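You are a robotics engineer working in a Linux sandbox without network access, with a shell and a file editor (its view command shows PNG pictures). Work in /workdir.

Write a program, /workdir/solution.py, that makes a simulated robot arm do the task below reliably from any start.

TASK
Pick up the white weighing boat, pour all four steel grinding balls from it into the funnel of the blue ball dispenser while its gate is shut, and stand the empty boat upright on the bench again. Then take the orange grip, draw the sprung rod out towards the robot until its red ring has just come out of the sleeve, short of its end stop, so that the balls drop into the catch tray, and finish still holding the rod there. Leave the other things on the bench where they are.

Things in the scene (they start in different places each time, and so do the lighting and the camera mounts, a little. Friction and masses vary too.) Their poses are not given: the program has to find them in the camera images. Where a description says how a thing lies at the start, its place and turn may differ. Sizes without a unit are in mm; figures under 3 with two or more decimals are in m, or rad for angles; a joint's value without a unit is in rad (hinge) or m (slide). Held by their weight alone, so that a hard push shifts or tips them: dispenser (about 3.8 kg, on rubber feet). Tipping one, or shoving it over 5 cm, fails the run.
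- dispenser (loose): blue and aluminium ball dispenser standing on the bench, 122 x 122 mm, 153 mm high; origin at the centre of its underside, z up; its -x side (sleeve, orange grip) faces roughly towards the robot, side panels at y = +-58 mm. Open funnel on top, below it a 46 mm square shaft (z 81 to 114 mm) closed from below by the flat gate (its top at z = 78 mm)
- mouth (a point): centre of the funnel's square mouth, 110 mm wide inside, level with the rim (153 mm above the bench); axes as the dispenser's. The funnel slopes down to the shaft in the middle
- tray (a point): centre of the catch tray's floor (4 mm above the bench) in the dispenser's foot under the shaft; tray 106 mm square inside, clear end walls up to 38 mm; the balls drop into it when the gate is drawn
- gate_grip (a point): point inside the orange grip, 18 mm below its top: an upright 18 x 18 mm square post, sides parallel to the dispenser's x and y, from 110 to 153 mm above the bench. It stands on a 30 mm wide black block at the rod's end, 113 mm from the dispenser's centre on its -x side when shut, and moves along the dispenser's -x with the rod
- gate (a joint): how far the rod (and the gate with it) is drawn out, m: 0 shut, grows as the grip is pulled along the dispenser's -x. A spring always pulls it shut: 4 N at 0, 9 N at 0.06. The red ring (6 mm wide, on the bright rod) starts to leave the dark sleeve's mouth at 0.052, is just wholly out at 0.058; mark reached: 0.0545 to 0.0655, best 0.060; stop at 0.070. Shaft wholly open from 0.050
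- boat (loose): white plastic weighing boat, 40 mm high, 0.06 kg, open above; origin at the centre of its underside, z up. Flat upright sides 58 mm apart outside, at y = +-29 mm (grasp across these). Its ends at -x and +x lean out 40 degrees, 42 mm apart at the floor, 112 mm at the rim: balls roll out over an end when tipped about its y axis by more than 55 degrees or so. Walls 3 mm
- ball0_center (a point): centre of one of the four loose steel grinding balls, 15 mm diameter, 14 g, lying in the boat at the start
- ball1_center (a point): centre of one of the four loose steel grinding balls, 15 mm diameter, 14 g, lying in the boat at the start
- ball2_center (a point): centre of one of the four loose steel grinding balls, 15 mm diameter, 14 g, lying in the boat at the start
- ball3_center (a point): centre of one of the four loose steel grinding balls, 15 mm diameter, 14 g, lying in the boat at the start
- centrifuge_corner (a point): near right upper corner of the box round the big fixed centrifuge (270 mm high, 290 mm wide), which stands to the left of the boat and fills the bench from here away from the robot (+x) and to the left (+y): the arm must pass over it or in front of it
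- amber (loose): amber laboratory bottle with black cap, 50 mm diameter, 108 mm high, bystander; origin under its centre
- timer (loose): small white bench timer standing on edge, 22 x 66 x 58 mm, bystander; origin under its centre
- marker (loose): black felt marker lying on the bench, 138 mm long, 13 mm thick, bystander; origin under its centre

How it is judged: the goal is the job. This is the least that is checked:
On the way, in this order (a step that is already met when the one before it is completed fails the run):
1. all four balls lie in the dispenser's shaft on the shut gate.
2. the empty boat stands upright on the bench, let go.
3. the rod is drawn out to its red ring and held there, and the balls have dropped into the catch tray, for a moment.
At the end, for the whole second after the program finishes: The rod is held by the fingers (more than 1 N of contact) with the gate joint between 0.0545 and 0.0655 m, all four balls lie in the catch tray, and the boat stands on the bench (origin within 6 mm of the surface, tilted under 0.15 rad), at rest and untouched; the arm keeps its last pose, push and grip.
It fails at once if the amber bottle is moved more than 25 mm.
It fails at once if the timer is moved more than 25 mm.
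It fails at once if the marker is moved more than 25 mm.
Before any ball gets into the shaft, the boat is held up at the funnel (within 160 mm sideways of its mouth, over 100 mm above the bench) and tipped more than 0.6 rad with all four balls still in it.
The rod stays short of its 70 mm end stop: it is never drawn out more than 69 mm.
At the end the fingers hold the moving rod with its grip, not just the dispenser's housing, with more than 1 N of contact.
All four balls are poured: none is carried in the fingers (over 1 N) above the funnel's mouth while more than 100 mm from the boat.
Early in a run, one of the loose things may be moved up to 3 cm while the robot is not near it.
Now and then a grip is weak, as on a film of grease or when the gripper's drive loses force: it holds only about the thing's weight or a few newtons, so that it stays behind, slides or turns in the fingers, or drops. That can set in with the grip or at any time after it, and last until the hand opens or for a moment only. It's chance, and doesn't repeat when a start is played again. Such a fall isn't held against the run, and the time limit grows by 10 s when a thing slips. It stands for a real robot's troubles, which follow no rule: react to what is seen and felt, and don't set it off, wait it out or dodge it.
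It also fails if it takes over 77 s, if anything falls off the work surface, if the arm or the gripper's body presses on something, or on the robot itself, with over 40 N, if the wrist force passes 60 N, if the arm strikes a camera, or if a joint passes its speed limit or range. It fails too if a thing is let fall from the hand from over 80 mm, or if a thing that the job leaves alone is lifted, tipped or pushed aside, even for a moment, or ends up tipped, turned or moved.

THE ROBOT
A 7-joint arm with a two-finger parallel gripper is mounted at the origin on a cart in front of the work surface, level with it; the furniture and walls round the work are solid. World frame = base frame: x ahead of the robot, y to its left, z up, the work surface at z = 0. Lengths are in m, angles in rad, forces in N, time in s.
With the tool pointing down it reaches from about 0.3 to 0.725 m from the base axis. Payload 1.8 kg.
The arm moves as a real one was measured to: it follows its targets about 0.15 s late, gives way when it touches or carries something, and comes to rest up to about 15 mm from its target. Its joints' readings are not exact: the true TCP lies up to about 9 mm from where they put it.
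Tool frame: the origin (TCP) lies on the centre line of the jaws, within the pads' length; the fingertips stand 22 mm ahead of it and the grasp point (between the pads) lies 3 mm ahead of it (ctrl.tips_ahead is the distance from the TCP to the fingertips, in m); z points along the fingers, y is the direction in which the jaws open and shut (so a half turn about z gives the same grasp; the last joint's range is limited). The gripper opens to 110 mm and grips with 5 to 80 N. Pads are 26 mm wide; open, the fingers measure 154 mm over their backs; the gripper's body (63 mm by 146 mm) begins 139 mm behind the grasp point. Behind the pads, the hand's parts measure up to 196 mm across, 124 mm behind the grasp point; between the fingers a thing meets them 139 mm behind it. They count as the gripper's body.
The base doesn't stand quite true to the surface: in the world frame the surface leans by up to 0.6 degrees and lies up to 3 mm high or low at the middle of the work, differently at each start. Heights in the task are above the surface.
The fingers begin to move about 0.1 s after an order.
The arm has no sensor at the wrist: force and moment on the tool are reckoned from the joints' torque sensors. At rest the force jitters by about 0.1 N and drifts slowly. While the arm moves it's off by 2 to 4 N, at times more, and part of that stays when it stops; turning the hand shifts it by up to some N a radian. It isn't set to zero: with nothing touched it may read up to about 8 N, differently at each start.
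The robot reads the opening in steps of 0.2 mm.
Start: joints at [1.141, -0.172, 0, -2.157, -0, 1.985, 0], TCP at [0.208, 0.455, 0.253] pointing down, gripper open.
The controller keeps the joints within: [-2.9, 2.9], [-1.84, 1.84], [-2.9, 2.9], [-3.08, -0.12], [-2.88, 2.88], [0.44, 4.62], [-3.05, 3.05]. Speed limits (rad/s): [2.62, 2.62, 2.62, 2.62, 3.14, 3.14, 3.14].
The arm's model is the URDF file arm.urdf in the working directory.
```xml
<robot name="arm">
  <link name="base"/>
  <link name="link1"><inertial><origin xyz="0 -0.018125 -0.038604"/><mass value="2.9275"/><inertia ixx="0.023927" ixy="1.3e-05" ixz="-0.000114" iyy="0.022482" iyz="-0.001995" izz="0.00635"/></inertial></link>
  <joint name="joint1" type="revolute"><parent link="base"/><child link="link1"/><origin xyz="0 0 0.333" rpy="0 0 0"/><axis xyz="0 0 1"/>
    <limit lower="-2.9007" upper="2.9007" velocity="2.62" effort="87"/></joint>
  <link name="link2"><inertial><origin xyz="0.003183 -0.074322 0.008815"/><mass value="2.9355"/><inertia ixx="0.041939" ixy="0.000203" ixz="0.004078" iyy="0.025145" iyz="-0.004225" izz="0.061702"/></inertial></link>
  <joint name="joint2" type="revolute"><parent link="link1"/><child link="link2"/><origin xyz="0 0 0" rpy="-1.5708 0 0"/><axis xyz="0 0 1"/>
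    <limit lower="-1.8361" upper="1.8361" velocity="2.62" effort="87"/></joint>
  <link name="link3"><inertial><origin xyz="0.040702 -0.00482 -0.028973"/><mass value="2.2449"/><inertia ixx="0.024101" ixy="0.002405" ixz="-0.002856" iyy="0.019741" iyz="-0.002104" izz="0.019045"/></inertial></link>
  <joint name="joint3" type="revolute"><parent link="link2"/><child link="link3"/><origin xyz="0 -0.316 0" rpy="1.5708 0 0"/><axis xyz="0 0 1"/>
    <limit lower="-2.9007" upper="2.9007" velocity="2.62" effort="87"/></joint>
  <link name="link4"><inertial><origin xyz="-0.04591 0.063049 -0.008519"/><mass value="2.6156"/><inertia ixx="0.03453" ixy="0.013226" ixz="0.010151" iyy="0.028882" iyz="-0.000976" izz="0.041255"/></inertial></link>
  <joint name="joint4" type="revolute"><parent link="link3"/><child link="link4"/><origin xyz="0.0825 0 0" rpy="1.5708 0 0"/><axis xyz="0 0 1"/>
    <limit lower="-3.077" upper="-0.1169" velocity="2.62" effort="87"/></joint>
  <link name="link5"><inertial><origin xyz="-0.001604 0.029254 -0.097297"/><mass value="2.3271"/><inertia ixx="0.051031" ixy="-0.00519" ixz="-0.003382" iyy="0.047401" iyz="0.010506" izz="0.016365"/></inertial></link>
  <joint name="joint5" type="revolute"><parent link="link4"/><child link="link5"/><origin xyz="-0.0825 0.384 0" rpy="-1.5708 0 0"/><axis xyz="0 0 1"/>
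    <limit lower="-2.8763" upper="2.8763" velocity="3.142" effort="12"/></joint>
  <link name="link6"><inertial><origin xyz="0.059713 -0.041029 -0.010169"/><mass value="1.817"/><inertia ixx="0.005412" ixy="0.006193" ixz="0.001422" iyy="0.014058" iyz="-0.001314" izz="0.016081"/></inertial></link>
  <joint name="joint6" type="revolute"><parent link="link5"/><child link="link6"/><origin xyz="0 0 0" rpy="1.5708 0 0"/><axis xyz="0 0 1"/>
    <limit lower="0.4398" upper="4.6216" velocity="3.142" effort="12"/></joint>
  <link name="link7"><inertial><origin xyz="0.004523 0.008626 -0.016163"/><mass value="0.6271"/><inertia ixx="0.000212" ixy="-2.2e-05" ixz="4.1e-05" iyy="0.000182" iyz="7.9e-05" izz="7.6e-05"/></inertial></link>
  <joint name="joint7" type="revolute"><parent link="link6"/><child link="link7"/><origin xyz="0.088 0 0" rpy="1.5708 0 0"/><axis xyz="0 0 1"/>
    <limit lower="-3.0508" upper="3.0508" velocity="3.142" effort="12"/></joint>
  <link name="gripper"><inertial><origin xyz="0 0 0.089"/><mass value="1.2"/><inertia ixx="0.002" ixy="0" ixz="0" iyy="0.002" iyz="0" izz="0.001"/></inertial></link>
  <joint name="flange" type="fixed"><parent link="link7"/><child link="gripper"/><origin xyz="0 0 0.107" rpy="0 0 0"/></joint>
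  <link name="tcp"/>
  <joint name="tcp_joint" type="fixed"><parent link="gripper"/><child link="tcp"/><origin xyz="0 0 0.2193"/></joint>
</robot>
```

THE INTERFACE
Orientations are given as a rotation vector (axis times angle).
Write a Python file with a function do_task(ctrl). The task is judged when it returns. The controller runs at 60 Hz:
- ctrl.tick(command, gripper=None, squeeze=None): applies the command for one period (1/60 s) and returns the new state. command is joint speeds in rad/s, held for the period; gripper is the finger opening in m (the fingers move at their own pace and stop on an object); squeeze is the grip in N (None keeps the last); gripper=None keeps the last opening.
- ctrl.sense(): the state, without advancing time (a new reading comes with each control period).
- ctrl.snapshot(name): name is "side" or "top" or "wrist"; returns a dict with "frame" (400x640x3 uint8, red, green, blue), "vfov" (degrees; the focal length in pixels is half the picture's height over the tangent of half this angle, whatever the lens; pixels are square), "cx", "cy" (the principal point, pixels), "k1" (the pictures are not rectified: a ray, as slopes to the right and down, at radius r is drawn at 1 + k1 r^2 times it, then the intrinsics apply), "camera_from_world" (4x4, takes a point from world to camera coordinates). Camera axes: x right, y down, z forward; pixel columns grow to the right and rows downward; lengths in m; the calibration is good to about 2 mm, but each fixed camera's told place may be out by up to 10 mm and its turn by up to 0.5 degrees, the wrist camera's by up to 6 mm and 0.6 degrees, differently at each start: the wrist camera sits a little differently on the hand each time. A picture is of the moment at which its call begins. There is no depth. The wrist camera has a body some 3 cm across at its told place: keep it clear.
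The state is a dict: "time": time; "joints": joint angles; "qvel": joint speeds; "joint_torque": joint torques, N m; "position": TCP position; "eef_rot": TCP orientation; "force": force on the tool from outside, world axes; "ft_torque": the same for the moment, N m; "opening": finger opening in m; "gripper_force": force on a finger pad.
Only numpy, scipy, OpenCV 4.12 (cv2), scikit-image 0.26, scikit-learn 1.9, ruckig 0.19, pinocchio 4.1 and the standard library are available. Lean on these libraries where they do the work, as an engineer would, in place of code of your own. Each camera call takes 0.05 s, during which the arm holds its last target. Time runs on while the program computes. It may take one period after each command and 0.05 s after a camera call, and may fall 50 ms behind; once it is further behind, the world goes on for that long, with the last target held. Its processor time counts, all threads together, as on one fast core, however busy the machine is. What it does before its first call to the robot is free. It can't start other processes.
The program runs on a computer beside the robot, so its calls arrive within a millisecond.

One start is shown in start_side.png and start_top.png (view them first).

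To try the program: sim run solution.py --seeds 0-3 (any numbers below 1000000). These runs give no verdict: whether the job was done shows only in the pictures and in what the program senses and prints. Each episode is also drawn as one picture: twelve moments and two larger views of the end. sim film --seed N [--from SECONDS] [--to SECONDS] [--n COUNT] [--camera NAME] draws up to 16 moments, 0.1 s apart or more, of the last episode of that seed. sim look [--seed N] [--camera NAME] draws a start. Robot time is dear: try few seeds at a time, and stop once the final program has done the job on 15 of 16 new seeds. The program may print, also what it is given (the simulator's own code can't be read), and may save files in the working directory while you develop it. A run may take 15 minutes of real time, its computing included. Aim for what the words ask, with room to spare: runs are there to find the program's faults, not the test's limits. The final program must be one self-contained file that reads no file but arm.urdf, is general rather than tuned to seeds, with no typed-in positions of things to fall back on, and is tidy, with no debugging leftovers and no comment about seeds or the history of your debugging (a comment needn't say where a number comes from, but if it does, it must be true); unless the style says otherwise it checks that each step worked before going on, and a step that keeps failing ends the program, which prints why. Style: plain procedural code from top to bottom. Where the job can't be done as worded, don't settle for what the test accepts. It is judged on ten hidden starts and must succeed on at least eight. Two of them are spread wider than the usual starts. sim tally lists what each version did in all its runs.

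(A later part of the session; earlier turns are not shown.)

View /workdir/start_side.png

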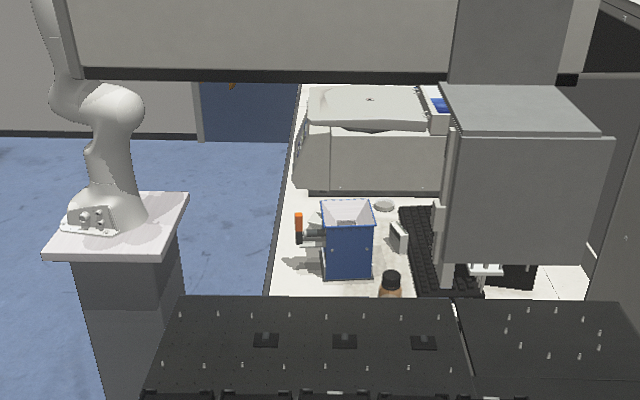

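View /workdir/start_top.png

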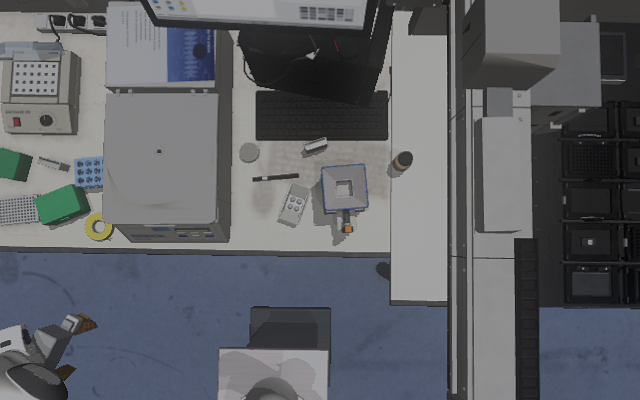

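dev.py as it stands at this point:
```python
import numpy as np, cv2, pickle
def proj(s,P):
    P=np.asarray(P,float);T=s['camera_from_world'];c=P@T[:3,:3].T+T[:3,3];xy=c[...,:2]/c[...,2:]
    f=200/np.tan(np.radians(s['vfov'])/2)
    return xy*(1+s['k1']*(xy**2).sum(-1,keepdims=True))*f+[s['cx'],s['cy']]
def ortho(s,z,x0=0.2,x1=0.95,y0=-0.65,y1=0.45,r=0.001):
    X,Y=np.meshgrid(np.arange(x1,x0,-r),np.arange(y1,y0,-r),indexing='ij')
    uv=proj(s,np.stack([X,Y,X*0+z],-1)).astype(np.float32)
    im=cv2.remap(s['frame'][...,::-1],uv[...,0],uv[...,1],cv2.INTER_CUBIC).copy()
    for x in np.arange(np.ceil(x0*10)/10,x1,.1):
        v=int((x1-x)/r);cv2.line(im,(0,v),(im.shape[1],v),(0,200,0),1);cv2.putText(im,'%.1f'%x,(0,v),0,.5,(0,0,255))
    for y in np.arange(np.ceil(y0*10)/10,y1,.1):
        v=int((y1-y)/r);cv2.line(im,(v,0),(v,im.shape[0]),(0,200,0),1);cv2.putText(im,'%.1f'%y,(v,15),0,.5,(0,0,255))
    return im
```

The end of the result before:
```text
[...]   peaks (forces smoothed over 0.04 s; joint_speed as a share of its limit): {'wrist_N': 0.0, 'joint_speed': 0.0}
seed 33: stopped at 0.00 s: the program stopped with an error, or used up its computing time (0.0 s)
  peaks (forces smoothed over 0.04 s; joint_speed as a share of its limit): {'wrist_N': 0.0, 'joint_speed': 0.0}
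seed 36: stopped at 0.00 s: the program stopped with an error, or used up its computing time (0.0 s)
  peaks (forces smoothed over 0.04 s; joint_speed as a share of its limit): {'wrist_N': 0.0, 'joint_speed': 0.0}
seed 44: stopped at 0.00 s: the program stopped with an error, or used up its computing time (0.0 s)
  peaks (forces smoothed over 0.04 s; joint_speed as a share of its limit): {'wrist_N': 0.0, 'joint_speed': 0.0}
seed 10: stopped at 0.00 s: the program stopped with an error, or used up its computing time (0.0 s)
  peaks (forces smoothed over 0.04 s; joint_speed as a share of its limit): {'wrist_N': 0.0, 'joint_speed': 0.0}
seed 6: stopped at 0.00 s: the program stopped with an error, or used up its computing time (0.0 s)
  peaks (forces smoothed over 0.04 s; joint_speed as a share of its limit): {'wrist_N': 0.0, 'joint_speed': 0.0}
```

```bash
cd /workdir; (cat probe1.py; tail -n +2 probe2.py) > probe3.py; sim run probe3.py --seeds 11 && ls data | grep p2 && for s in 19 23 33 36 44 10 6; do sim run probe3.py --seeds $s | head -2; done
```

```text
seed 11: ran (3.5 s)
  peaks (forces smoothed over 0.04 s; joint_speed as a share of its limit): {'wrist_N': 3.81, 'joint_speed': 0.64}
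seed 11 drawn, picture: /workdir/pics/film_12_11.png
1 run
p2_181061.pkl
seed 19: ran (3.5 s)
  peaks (forces smoothed over 0.04 s; joint_speed as a share of its limit): {'wrist_N': 3.78, 'joint_speed': 0.64}
seed 23: ran (3.5 s)
  peaks (forces smoothed over 0.04 s; joint_speed as a share of its limit): {'wrist_N': 3.78, 'joint_speed': 0.64}
seed 33: ran (3.5 s)
  peaks (forces smoothed over 0.04 s; joint_speed as a share of its limit): {'wrist_N': 3.78, 'joint_speed': 0.64}
seed 36: ran (3.5 s)
  peaks (forces smoothed over 0.04 s; joint_speed as a share of its limit): {'wrist_N': 3.78, 'joint_speed': 0.64}
seed 44: ran (3.5 s)
  peaks (forces smoothed over 0.04 s; joint_speed as a share of its limit): {'wrist_N': 3.8, 'joint_speed': 0.64}
seed 10: ran (3.5 s)
  peaks (forces smoothed over 0.04 s; joint_speed as a share of its limit): {'wrist_N': 3.77, 'joint_speed': 0.64}
seed 6: ran (3.5 s)
  peaks (forces smoothed over 0.04 s; joint_speed as a share of its limit): {'wrist_N': 3.77, 'joint_speed': 0.64}
```

```bash
cd /workdir; cat > t2.py <<'E'
import pickle,glob,time
exec(open('parts/a_head.py').read()+open('parts/b_vision.py').read())
np.set_printoptions(precision=4,suppress=True,linewidth=200)
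def tool_pose(s):
    T=pose(s['position']);T[:3,:3]=pin.exp3(s['eef_rot']);return T
def draw(im,m,T,v,c,k=3):
    for p in project(v,apply(T,visible_edges(m,T,v)[0])): cv2.circle(im,(int((p[0]+.5)*k),int((p[1]+.5)*k)),1,c,-1)
out=[]
for f in sorted(glob.glob('data/p2_*')):
    P=pickle.load(open(f,'rb'));t=time.time()
    c=mount_correction(P[0][2],P[0][1]);top=make_view(P[3][2]);w=make_view(P[2][2],c)
    d0=find_dispenser(make_view(P[1][2]));t1=time.time();d,sd=refit_dispenser(d0,w,.02);t2=time.time()
    al=map_distance(d,(.06,.06))>.015
    B=find_upright(BOAT,[top,w],d[2,3],al,8);t3=time.time();b=B[0][0]
    Tm=find_upright(TIMER,[top,w],d[2,3],al&(map_distance(b,(.056,.029))>.012),8)
    print(c,d0[:3,3],d[:3,3],'%.2f %.2f'%(heading(d),sd),b[:3,3],np.round([x[1] for x in B[:4]],2),balls_in_boat(w,b),np.round([x[1] for x in Tm[:3]],2),np.round([t1-t,t2-t1,t3-t2],2))
    im=cv2.resize(w['frame'][...,::-1],None,fx=3,fy=3,interpolation=cv2.INTER_CUBIC)
    draw(im,DISPENSER,d,w,(0,255,0));draw(im,BOAT,b,w,(0,0,255));draw(im,TIMER,Tm[0][0],w,(255,0,255))
    out.append(im[60:720,480:1620])
cv2.imwrite('m.png',np.vstack([np.hstack(out[i:i+2]) for i in (0,2)]))
cv2.imwrite('m2.png',np.vstack([np.hstack(out[i:i+2]) for i in (4,6)]))
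E
OMP_NUM_THREADS=1 python t2.py
```

View /workdir/m.png

View /workdir/m2.png

```text
[0.0026 0.0049 0.0025] [ 0.4817 -0.3347  0.    ] [ 0.491  -0.3413  0.0167] -0.29 0.44 [0.4504 0.257  0.0173] [0.29 0.29 0.28 0.28] 0 [0.47 0.46 0.31] [0.06 0.09 0.15]
[-0.0031  0.0016 -0.0014] [ 0.5315 -0.1969  0.    ] [ 0.524  -0.2156  0.0099] -0.29 0.42 [ 0.6165 -0.1196  0.0096] [0.58 0.24 0.23 0.23] 4 [0.42 0.42 0.42] [0.06 0.09 0.14]
[ 0.0009  0.004  -0.0044] [ 0.5439 -0.2178  0.    ] [ 0.5508 -0.2419  0.0176] -0.34 0.44 [ 0.5793 -0.0909  0.0126] [0.52 0.33 0.27 0.26] 3 [0.36 0.23 0.21] [0.05 0.08 0.13]
[-0.0001 -0.0049 -0.0014] [ 0.6102 -0.2202  0.    ] [ 0.6097 -0.2104  0.012 ] -0.26 0.47 [ 0.4981 -0.0768  0.0093] [0.54 0.49 0.29 0.28] 4 [0.41 0.4  0.4 ] [0.05 0.09 0.13]
[ 0.0021 -0.0012  0.0014] [ 0.6016 -0.1775  0.    ] [ 0.6085 -0.1812  0.0127] -0.18 0.39 [ 0.6462 -0.0652  0.0106] [0.45 0.45 0.32 0.31] 4 [0.41 0.41 0.41] [0.05 0.09 0.14]
[-0.0038  0.0031 -0.0035] [ 0.6088 -0.2759  0.    ] [ 0.5953 -0.2839  0.0165] -0.04 0.40 [0.4625 0.2445 0.0117] [0.24 0.24 0.23 0.23] 0 [0.48 0.44 0.32] [0.05 0.09 0.13]
[-0.0043  0.0033  0.0038] [ 0.5983 -0.3585  0.    ] [ 0.5991 -0.3681  0.0171] -0.31 0.41 [0.5554 0.0233 0.0126] [0.57 0.5  0.23 0.23] 4 [0.4  0.31 0.24] [0.05 0.09 0.13]
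[ 0.0015  0.0024 -0.0046] [ 0.5238 -0.2411  0.    ] [ 0.524  -0.2469  0.0083] -0.09 0.33 [ 0.6295 -0.0676  0.0034] [0.5  0.43 0.41 0.26] 4 [0.45 0.44 0.44] [0.05 0.08 0.14]
```

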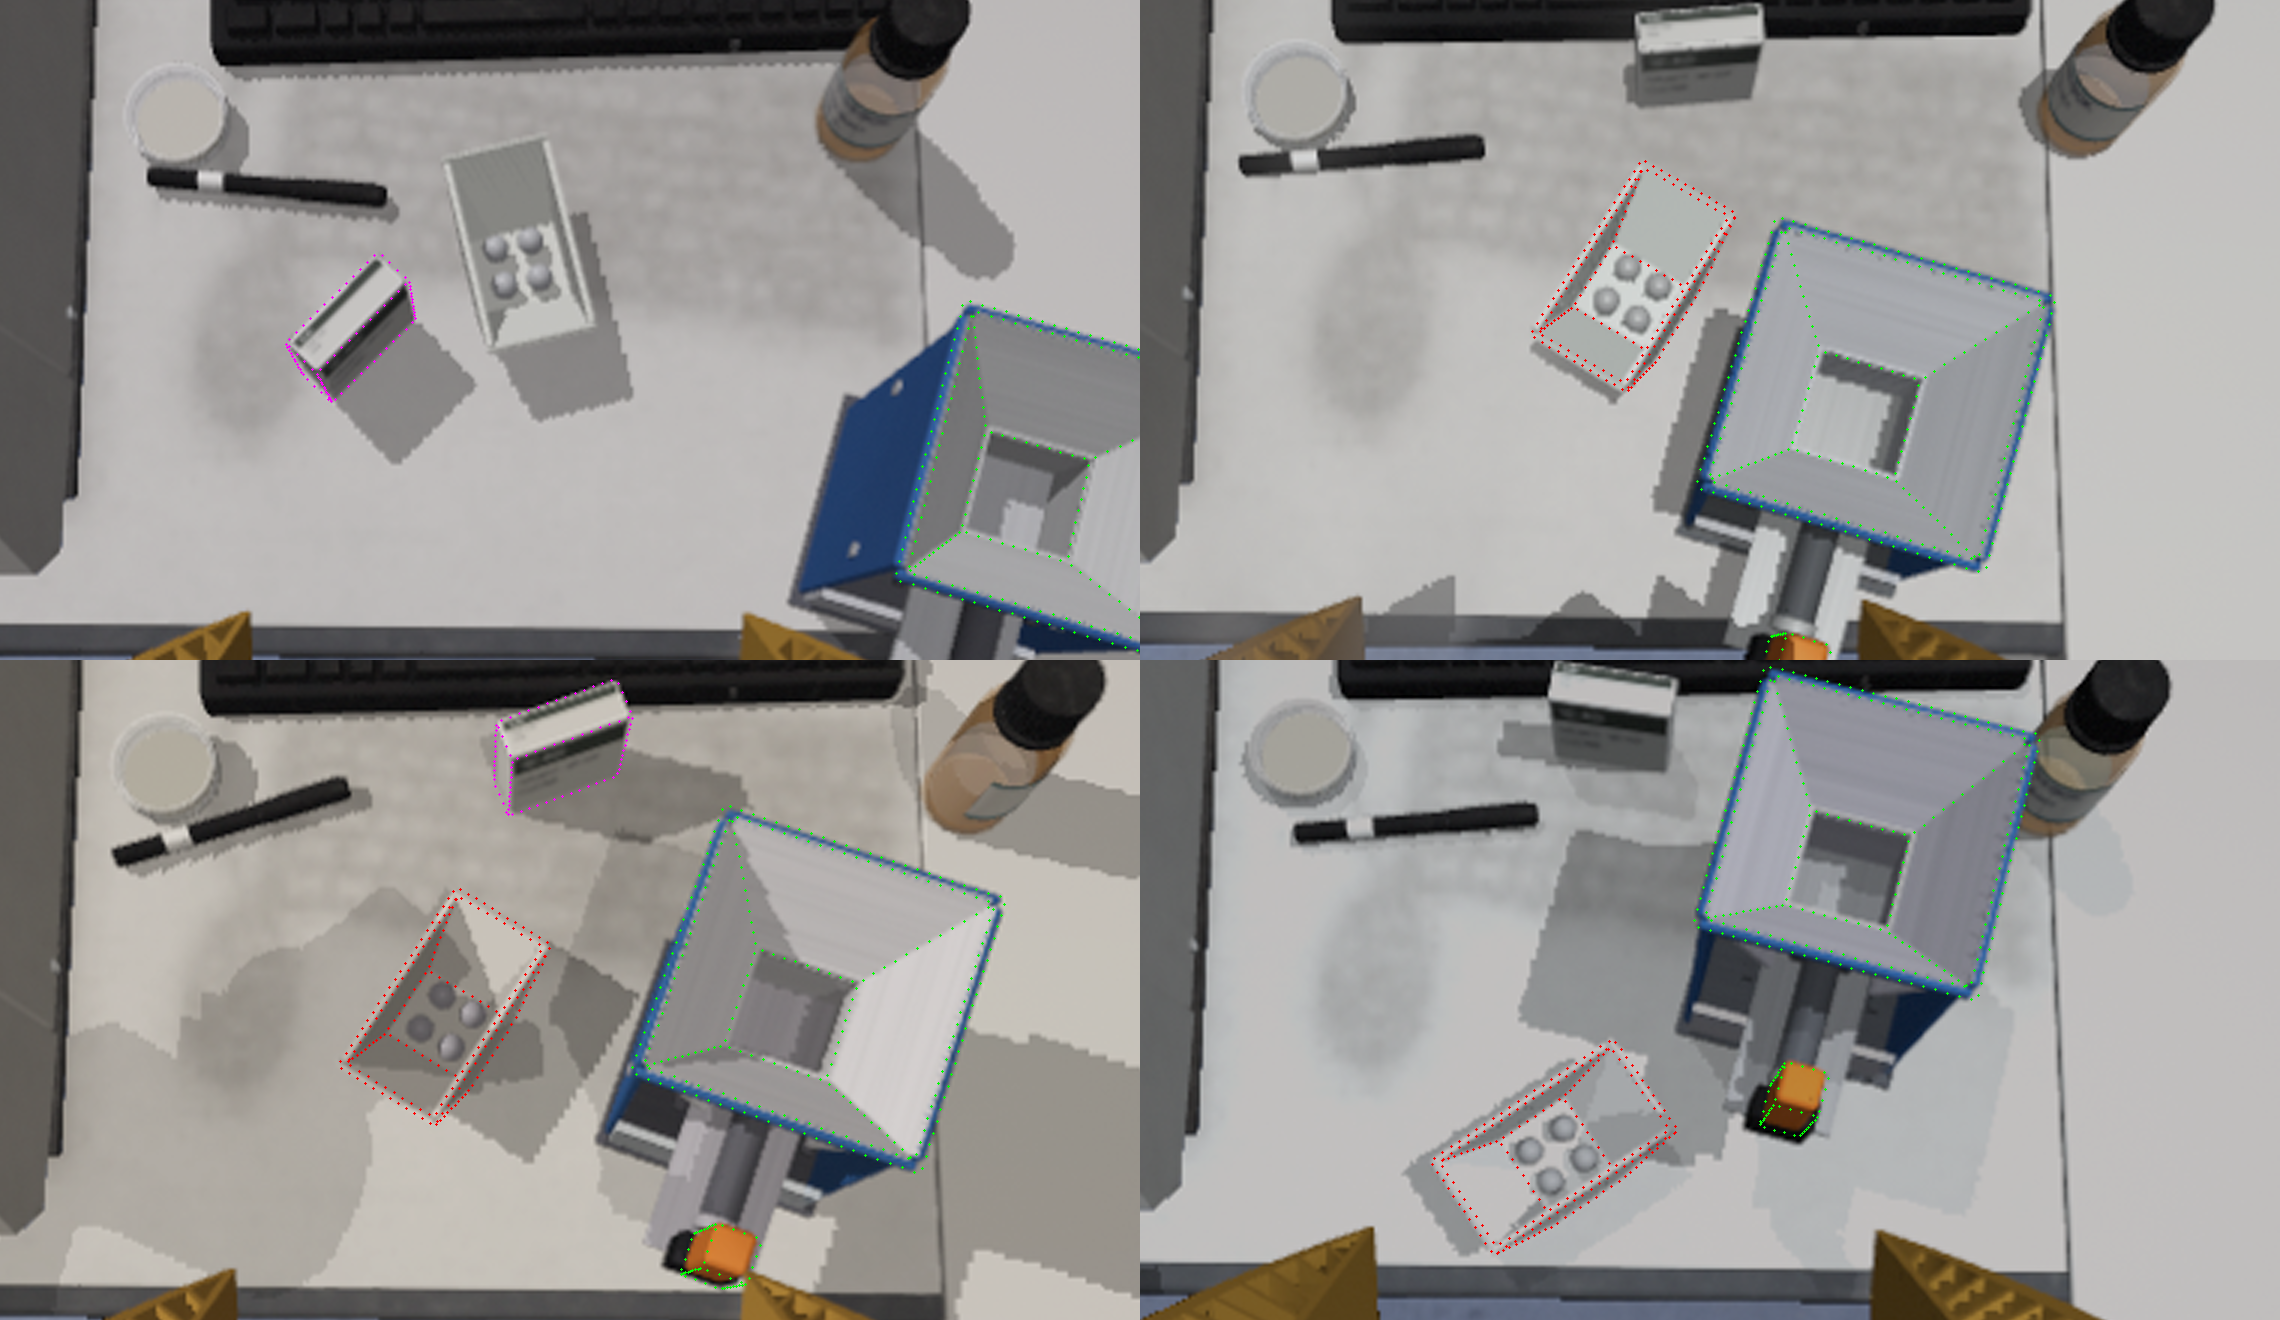

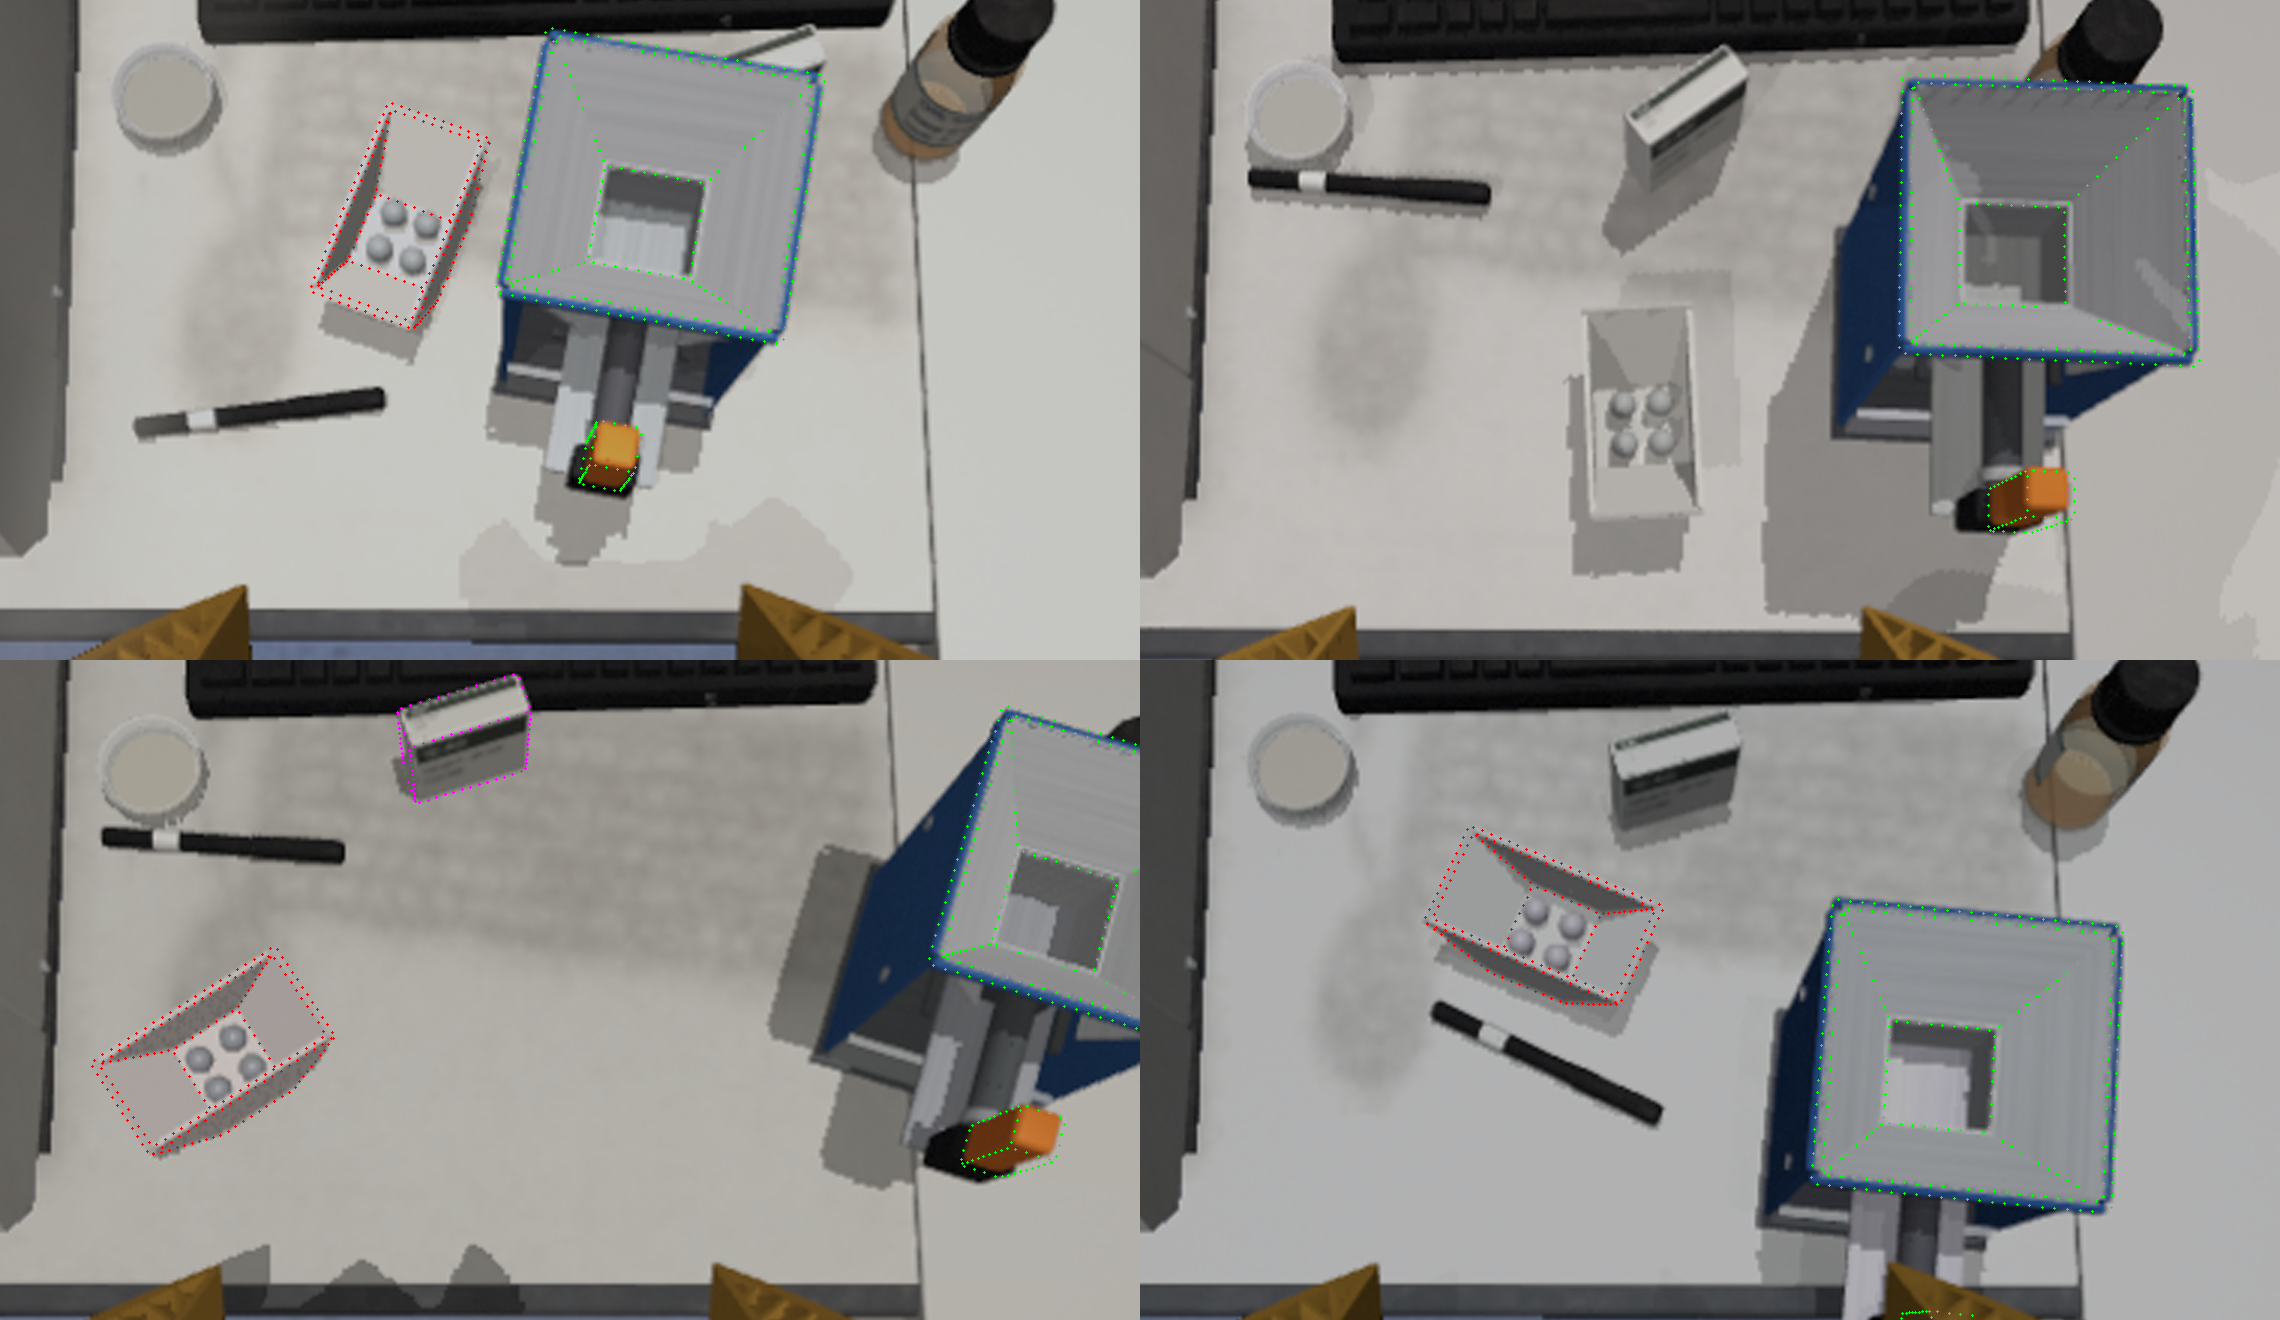

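```bash
cd /workdir; cat > t3.py <<'E'
exec(open('t2.py').read().split('out=[]')[0])
def disp(a,b,za,zb,c,zc):
    M=rectangle(a,a,za)
    return {"opening": M[1], "edges": np.array(hollow_edges(rectangle(c,c,zc), M) + loop_edges(rectangle(b,b,zb))
    + solid_edges(*(rectangle(POST_WIDTH / 2, POST_WIDTH / 2, z, POST_X) for z in (0.110, RIM_HEIGHT))))}
def boat(ol,il,fl,ft,h):
    O=rectangle(il,.026,h);C=np.r_[rectangle(ft,.029,0),rectangle(ol,.029,h)]
    return {"opening":O[1],"outline":C[5],"edges":np.array(solid_edges(C[:4],C[4:])+hollow_edges(rectangle(fl,.026,.003),O))}
V=[];VB=[]
for f in sorted(glob.glob('data/p[12]_*')):
    P=pickle.load(open(f,'rb'))
    if 'p1' in f: P=P[1];c=mount_correction(P[2][2],P[2][1]);ws=[P[3],P[4]];top=P[0]
    else: c=mount_correction(P[0][2],P[0][1]);ws=[P[2]];top=P[1]
    d0=find_dispenser(make_view(top[2]))
    for w in ws:
        w=make_view(w[2],c);d=refit_dispenser(d0,w,.02)[0];V.append((w,d))
        b=find_upright(BOAT,[w],0,(map_distance(d,(.06,.06))>.015)&(MAP[...,1]<.1),8)[0]
        print(b[1],b[0][:3,3]);VB.append((w,b[0]))
def tune(mk,x,V):
    def ev(x):
        m=mk(*x);r=[fit(m,d,[w],(.001,.001,.005,0,0,.01),(1.6,1.6,.9,.9,.9,.9,.9)) for w,d in V];return np.mean([s for _,s in r]),r
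    best,r=ev(x)
    for st in (.001,.001,.0005):
        for i in range(len(x)):
            for sg in (1,-1):
                y=np.array(x);y[i]+=sg*st;s,r2=ev(y)
                if s>best+.001: best,x,r=s,y,r2;break
        V=[(w,T) for (w,_),(T,_) in zip(V,r)]
        print(x,best,np.array([T[2,3] for T,_ in r]))
tune(disp,[.057,.061,.153,.153,.024,.114],V)
tune(boat,[.056,.0525,.021,.0225,.04],VB)
E
OMP_NUM_THREADS=1 python t3.py
```

```text
0.5081331192219809 [ 0.4956 -0.0851 -0.001 ]
0.49608757142073934 [ 0.4971 -0.0818  0.0015]
0.3784924948660193 [ 0.6097 -0.0933  0.0024]
0.37639703284535514 [ 0.6112 -0.0898  0.0009]
0.5128900517667816 [ 0.6429 -0.1276 -0.0014]
0.5758077929419132 [ 0.6181 -0.1196  0.0049]
0.5586462745950148 [ 0.5839 -0.0905 -0.003 ]
0.550020673210965 [ 0.4996 -0.0764  0.002 ]
0.4414134533483847 [ 0.6487 -0.0647  0.005 ]
0.433430744138789 [ 0.5469 -0.125   0.0026]
0.5702488260427122 [0.5579 0.0269 0.0008]
0.5044819624449518 [ 0.6315 -0.0672 -0.0022]
[0.057 0.06  0.154 0.152 0.024 0.115] 0.4094091794294265 [ 0.0117  0.0078  0.0149 -0.0117  0.0098  0.0031  0.0107  0.0073  0.0062  0.0111  0.0123  0.0056]
[0.058 0.059 0.154 0.153 0.023 0.116] 0.4247785066546326 [ 0.0071  0.008   0.0147 -0.0126  0.011  -0.003   0.0042  0.0031  0.0004  0.007   0.009  -0.0014]
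[0.0585 0.0585 0.1535 0.1535 0.0235 0.1155] 0.43785420256779073 [ 0.0055  0.007   0.01   -0.0111  0.0062 -0.0032  0.0017  0.0005 -0.0008  0.0072  0.005  -0.0028]
[0.055  0.0535 0.022  0.0225 0.039 ] 0.5166511267167893 [ 0.0094  0.0054  0.0069  0.0054 -0.0002  0.0111  0.0026  0.0073  0.0115  0.0054  0.009   0.006 ]
[0.055  0.0545 0.022  0.0225 0.038 ] 0.5269464752902938 [ 0.0093  0.0052  0.0071  0.0051 -0.0022  0.0167  0.0009  0.0043  0.0159  0.005   0.0103  0.0059]
[0.055  0.055  0.022  0.0225 0.038 ] 0.5282613008436655 [ 0.0081  0.005   0.0068  0.0045 -0.0037  0.0175  0.0008  0.0048  0.0163  0.0031  0.0087  0.0058]
```

```bash
cd /workdir; cat > t4.py <<'E'
exec(open('t3.py').read().split('def tune')[0])
m=disp(.0575,.061,.153,.153,.0235,.114)
out=[]
def rect(w,T,z,x0,x1,y1,k):
    X,Y=np.meshgrid(np.arange(x1,x0,-1/k),np.arange(y1,-y1,-1/k),indexing='ij')
    return cv2.remap(w['frame'][...,::-1],project(w,apply(T,np.dstack([X,Y,X*0+z]))).astype(np.float32),None,cv2.INTER_CUBIC).copy()
for w,d in V:
    T,s=fit(m,d,[w],(.002,.002,.008,0,0,.01));print(T[2,3],s)
    im=rect(w,T,.153,-.13,.07,.07,4000)
    for x,y in [(a,b) for a in (-.061,-.055,.055,.061,-.104,-.122) for b in (-.061,-.055,-.009,.009,.055,.061)]: cv2.circle(im,(int((.07-y)*4000),int((.07-x)*4000)),2,(0,255,0),-1)
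    out.append(im)
cv2.imwrite('m.png',np.vstack([np.hstack([out[i] for i in r]) for r in ((0,1,5),(7,8,9))]))
E
OMP_NUM_THREADS=1 python t4.py | tail -12
```

View /workdir/m.png

```text
0.007634459706247288 0.31241638730390053
0.004634527343966877 0.4163468435562707
0.009837515884142427 0.25481413878610704
-0.013440359158011957 0.13945990819824292
0.005170836998314604 0.4679277247057081
-0.00046648084636374647 0.49699297231065614
0.006046213680681877 0.4734328234155253
0.0019235102038275623 0.4607551406254758
0.001531037167829808 0.4522538610352453
0.004157357846235686 0.4068256901468002
0.008041056403396748 0.41910833332258707
0.0015113402644857206 0.4255665235125681
```

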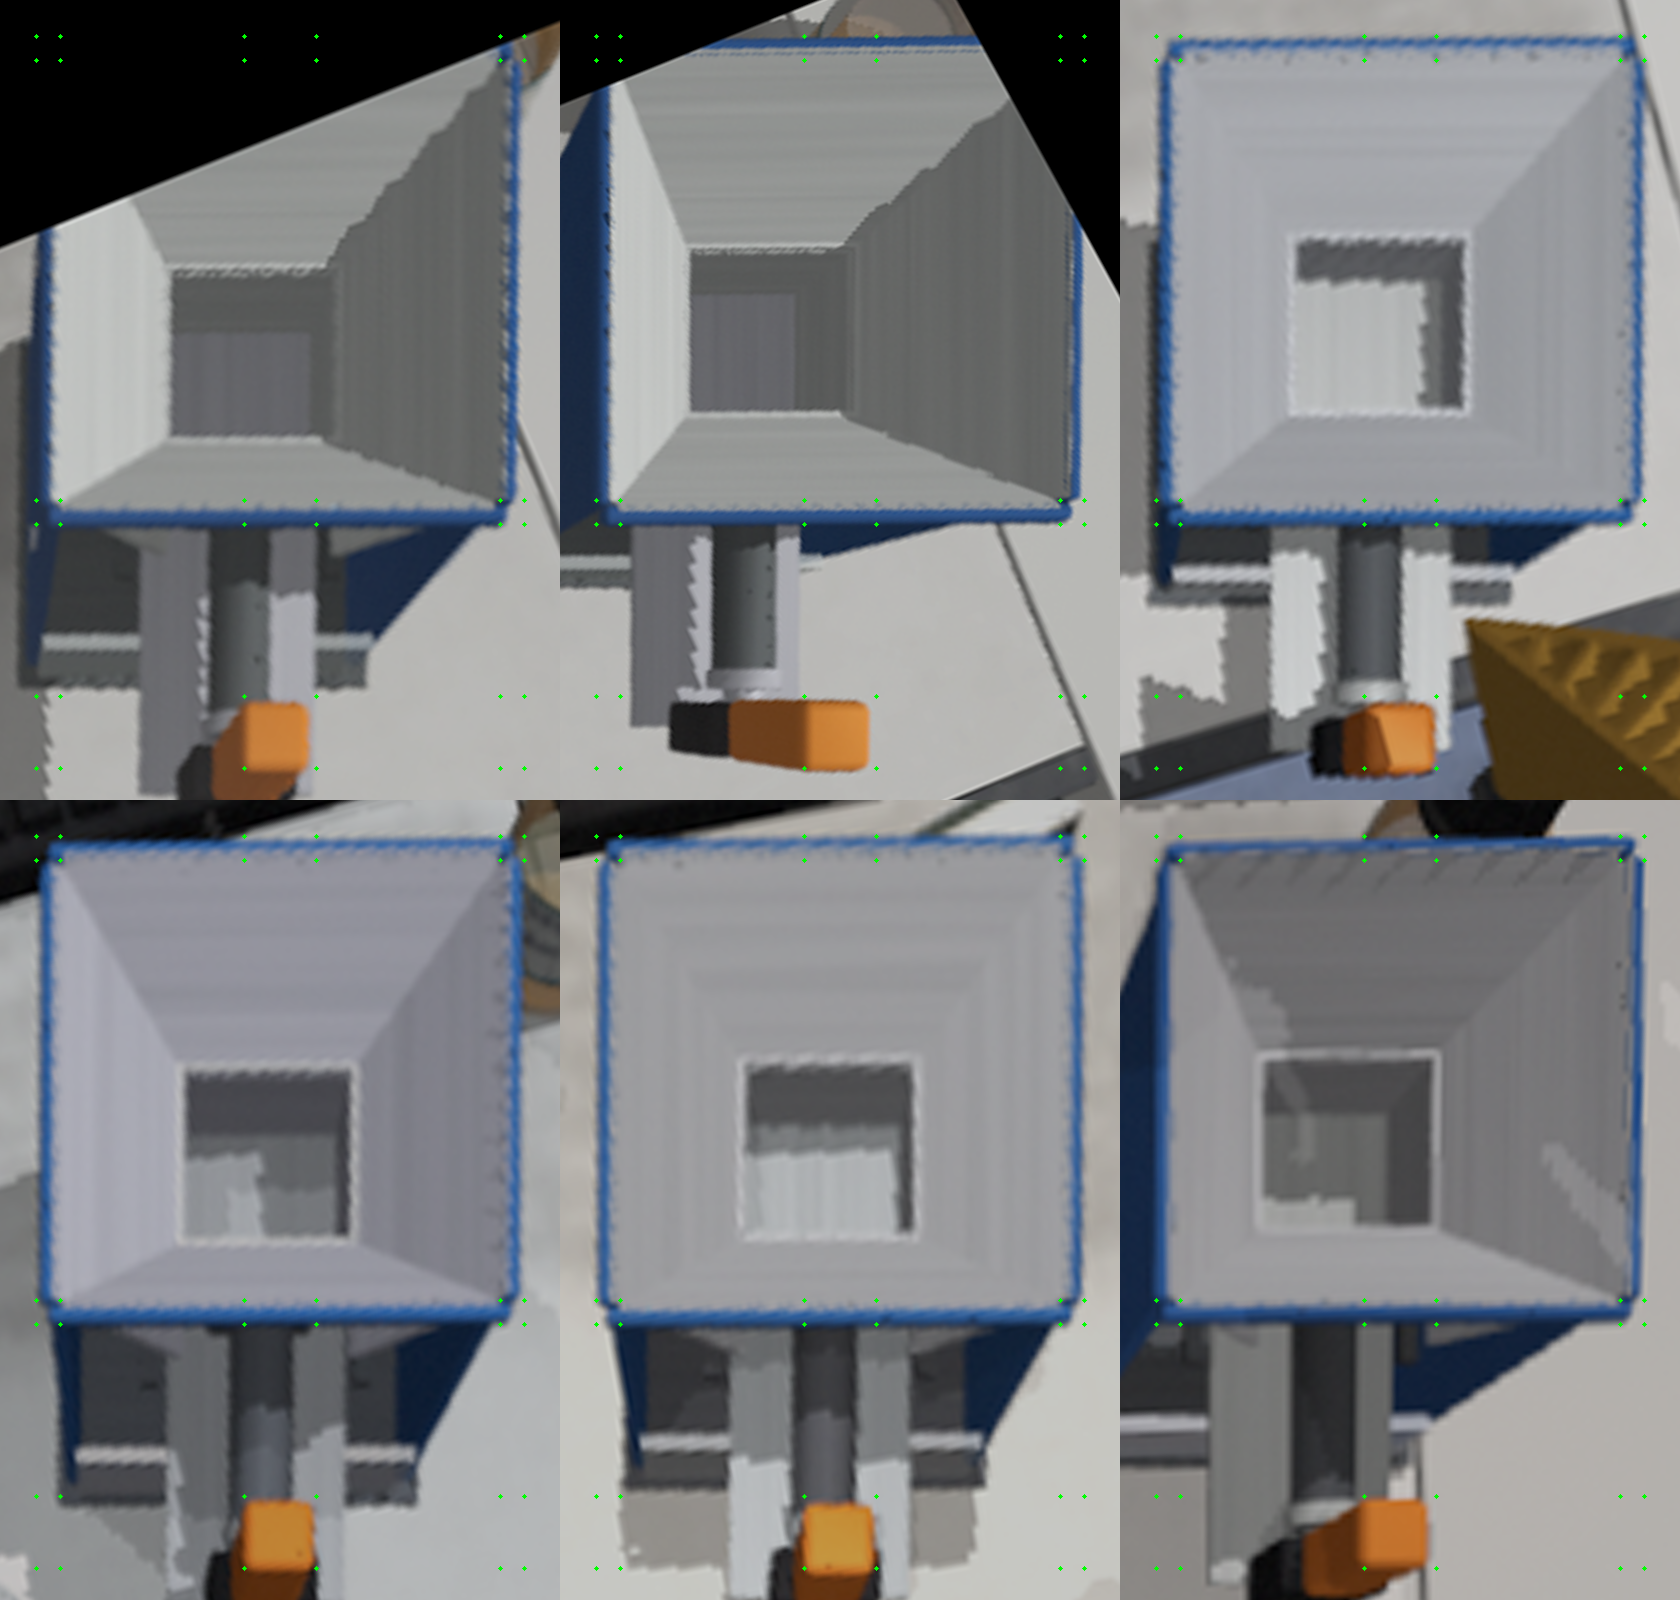

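```bash
cd /workdir; python -c "
from dev import *
import glob
P=pickle.load(open(sorted(glob.glob('data/p2_*'))[3],'rb'))
z=lambda i:cv2.resize(P[i][2]['frame'][...,::-1],None,fx=2,fy=2,interpolation=cv2.INTER_CUBIC)
cv2.imwrite('m.png',np.vstack([z(2),z(3)]))
for i in (2,3,4): print(np.linalg.inv(P[i][2]['camera_from_world']).round(3))
"; sim look --seed 33 --camera xx
```

View /workdir/m.png

```text
[[ 0.007 -0.991  0.133  0.409]
 [-1.    -0.007 -0.001 -0.106]
 [ 0.002 -0.133 -0.991  0.573]
 [ 0.     0.     0.     1.   ]]
[[-0.01  -0.999  0.053  0.5  ]
 [-1.     0.011  0.019 -0.17 ]
 [-0.019 -0.053 -0.998  1.504]
 [ 0.     0.     0.     1.   ]]
[[ 1.     0.015 -0.026  0.58 ]
 [ 0.03  -0.509  0.86  -1.327]
 [-0.    -0.861 -0.509  0.839]
 [ 0.     0.     0.     1.   ]]
refused: cameras: side, top, wrist
```

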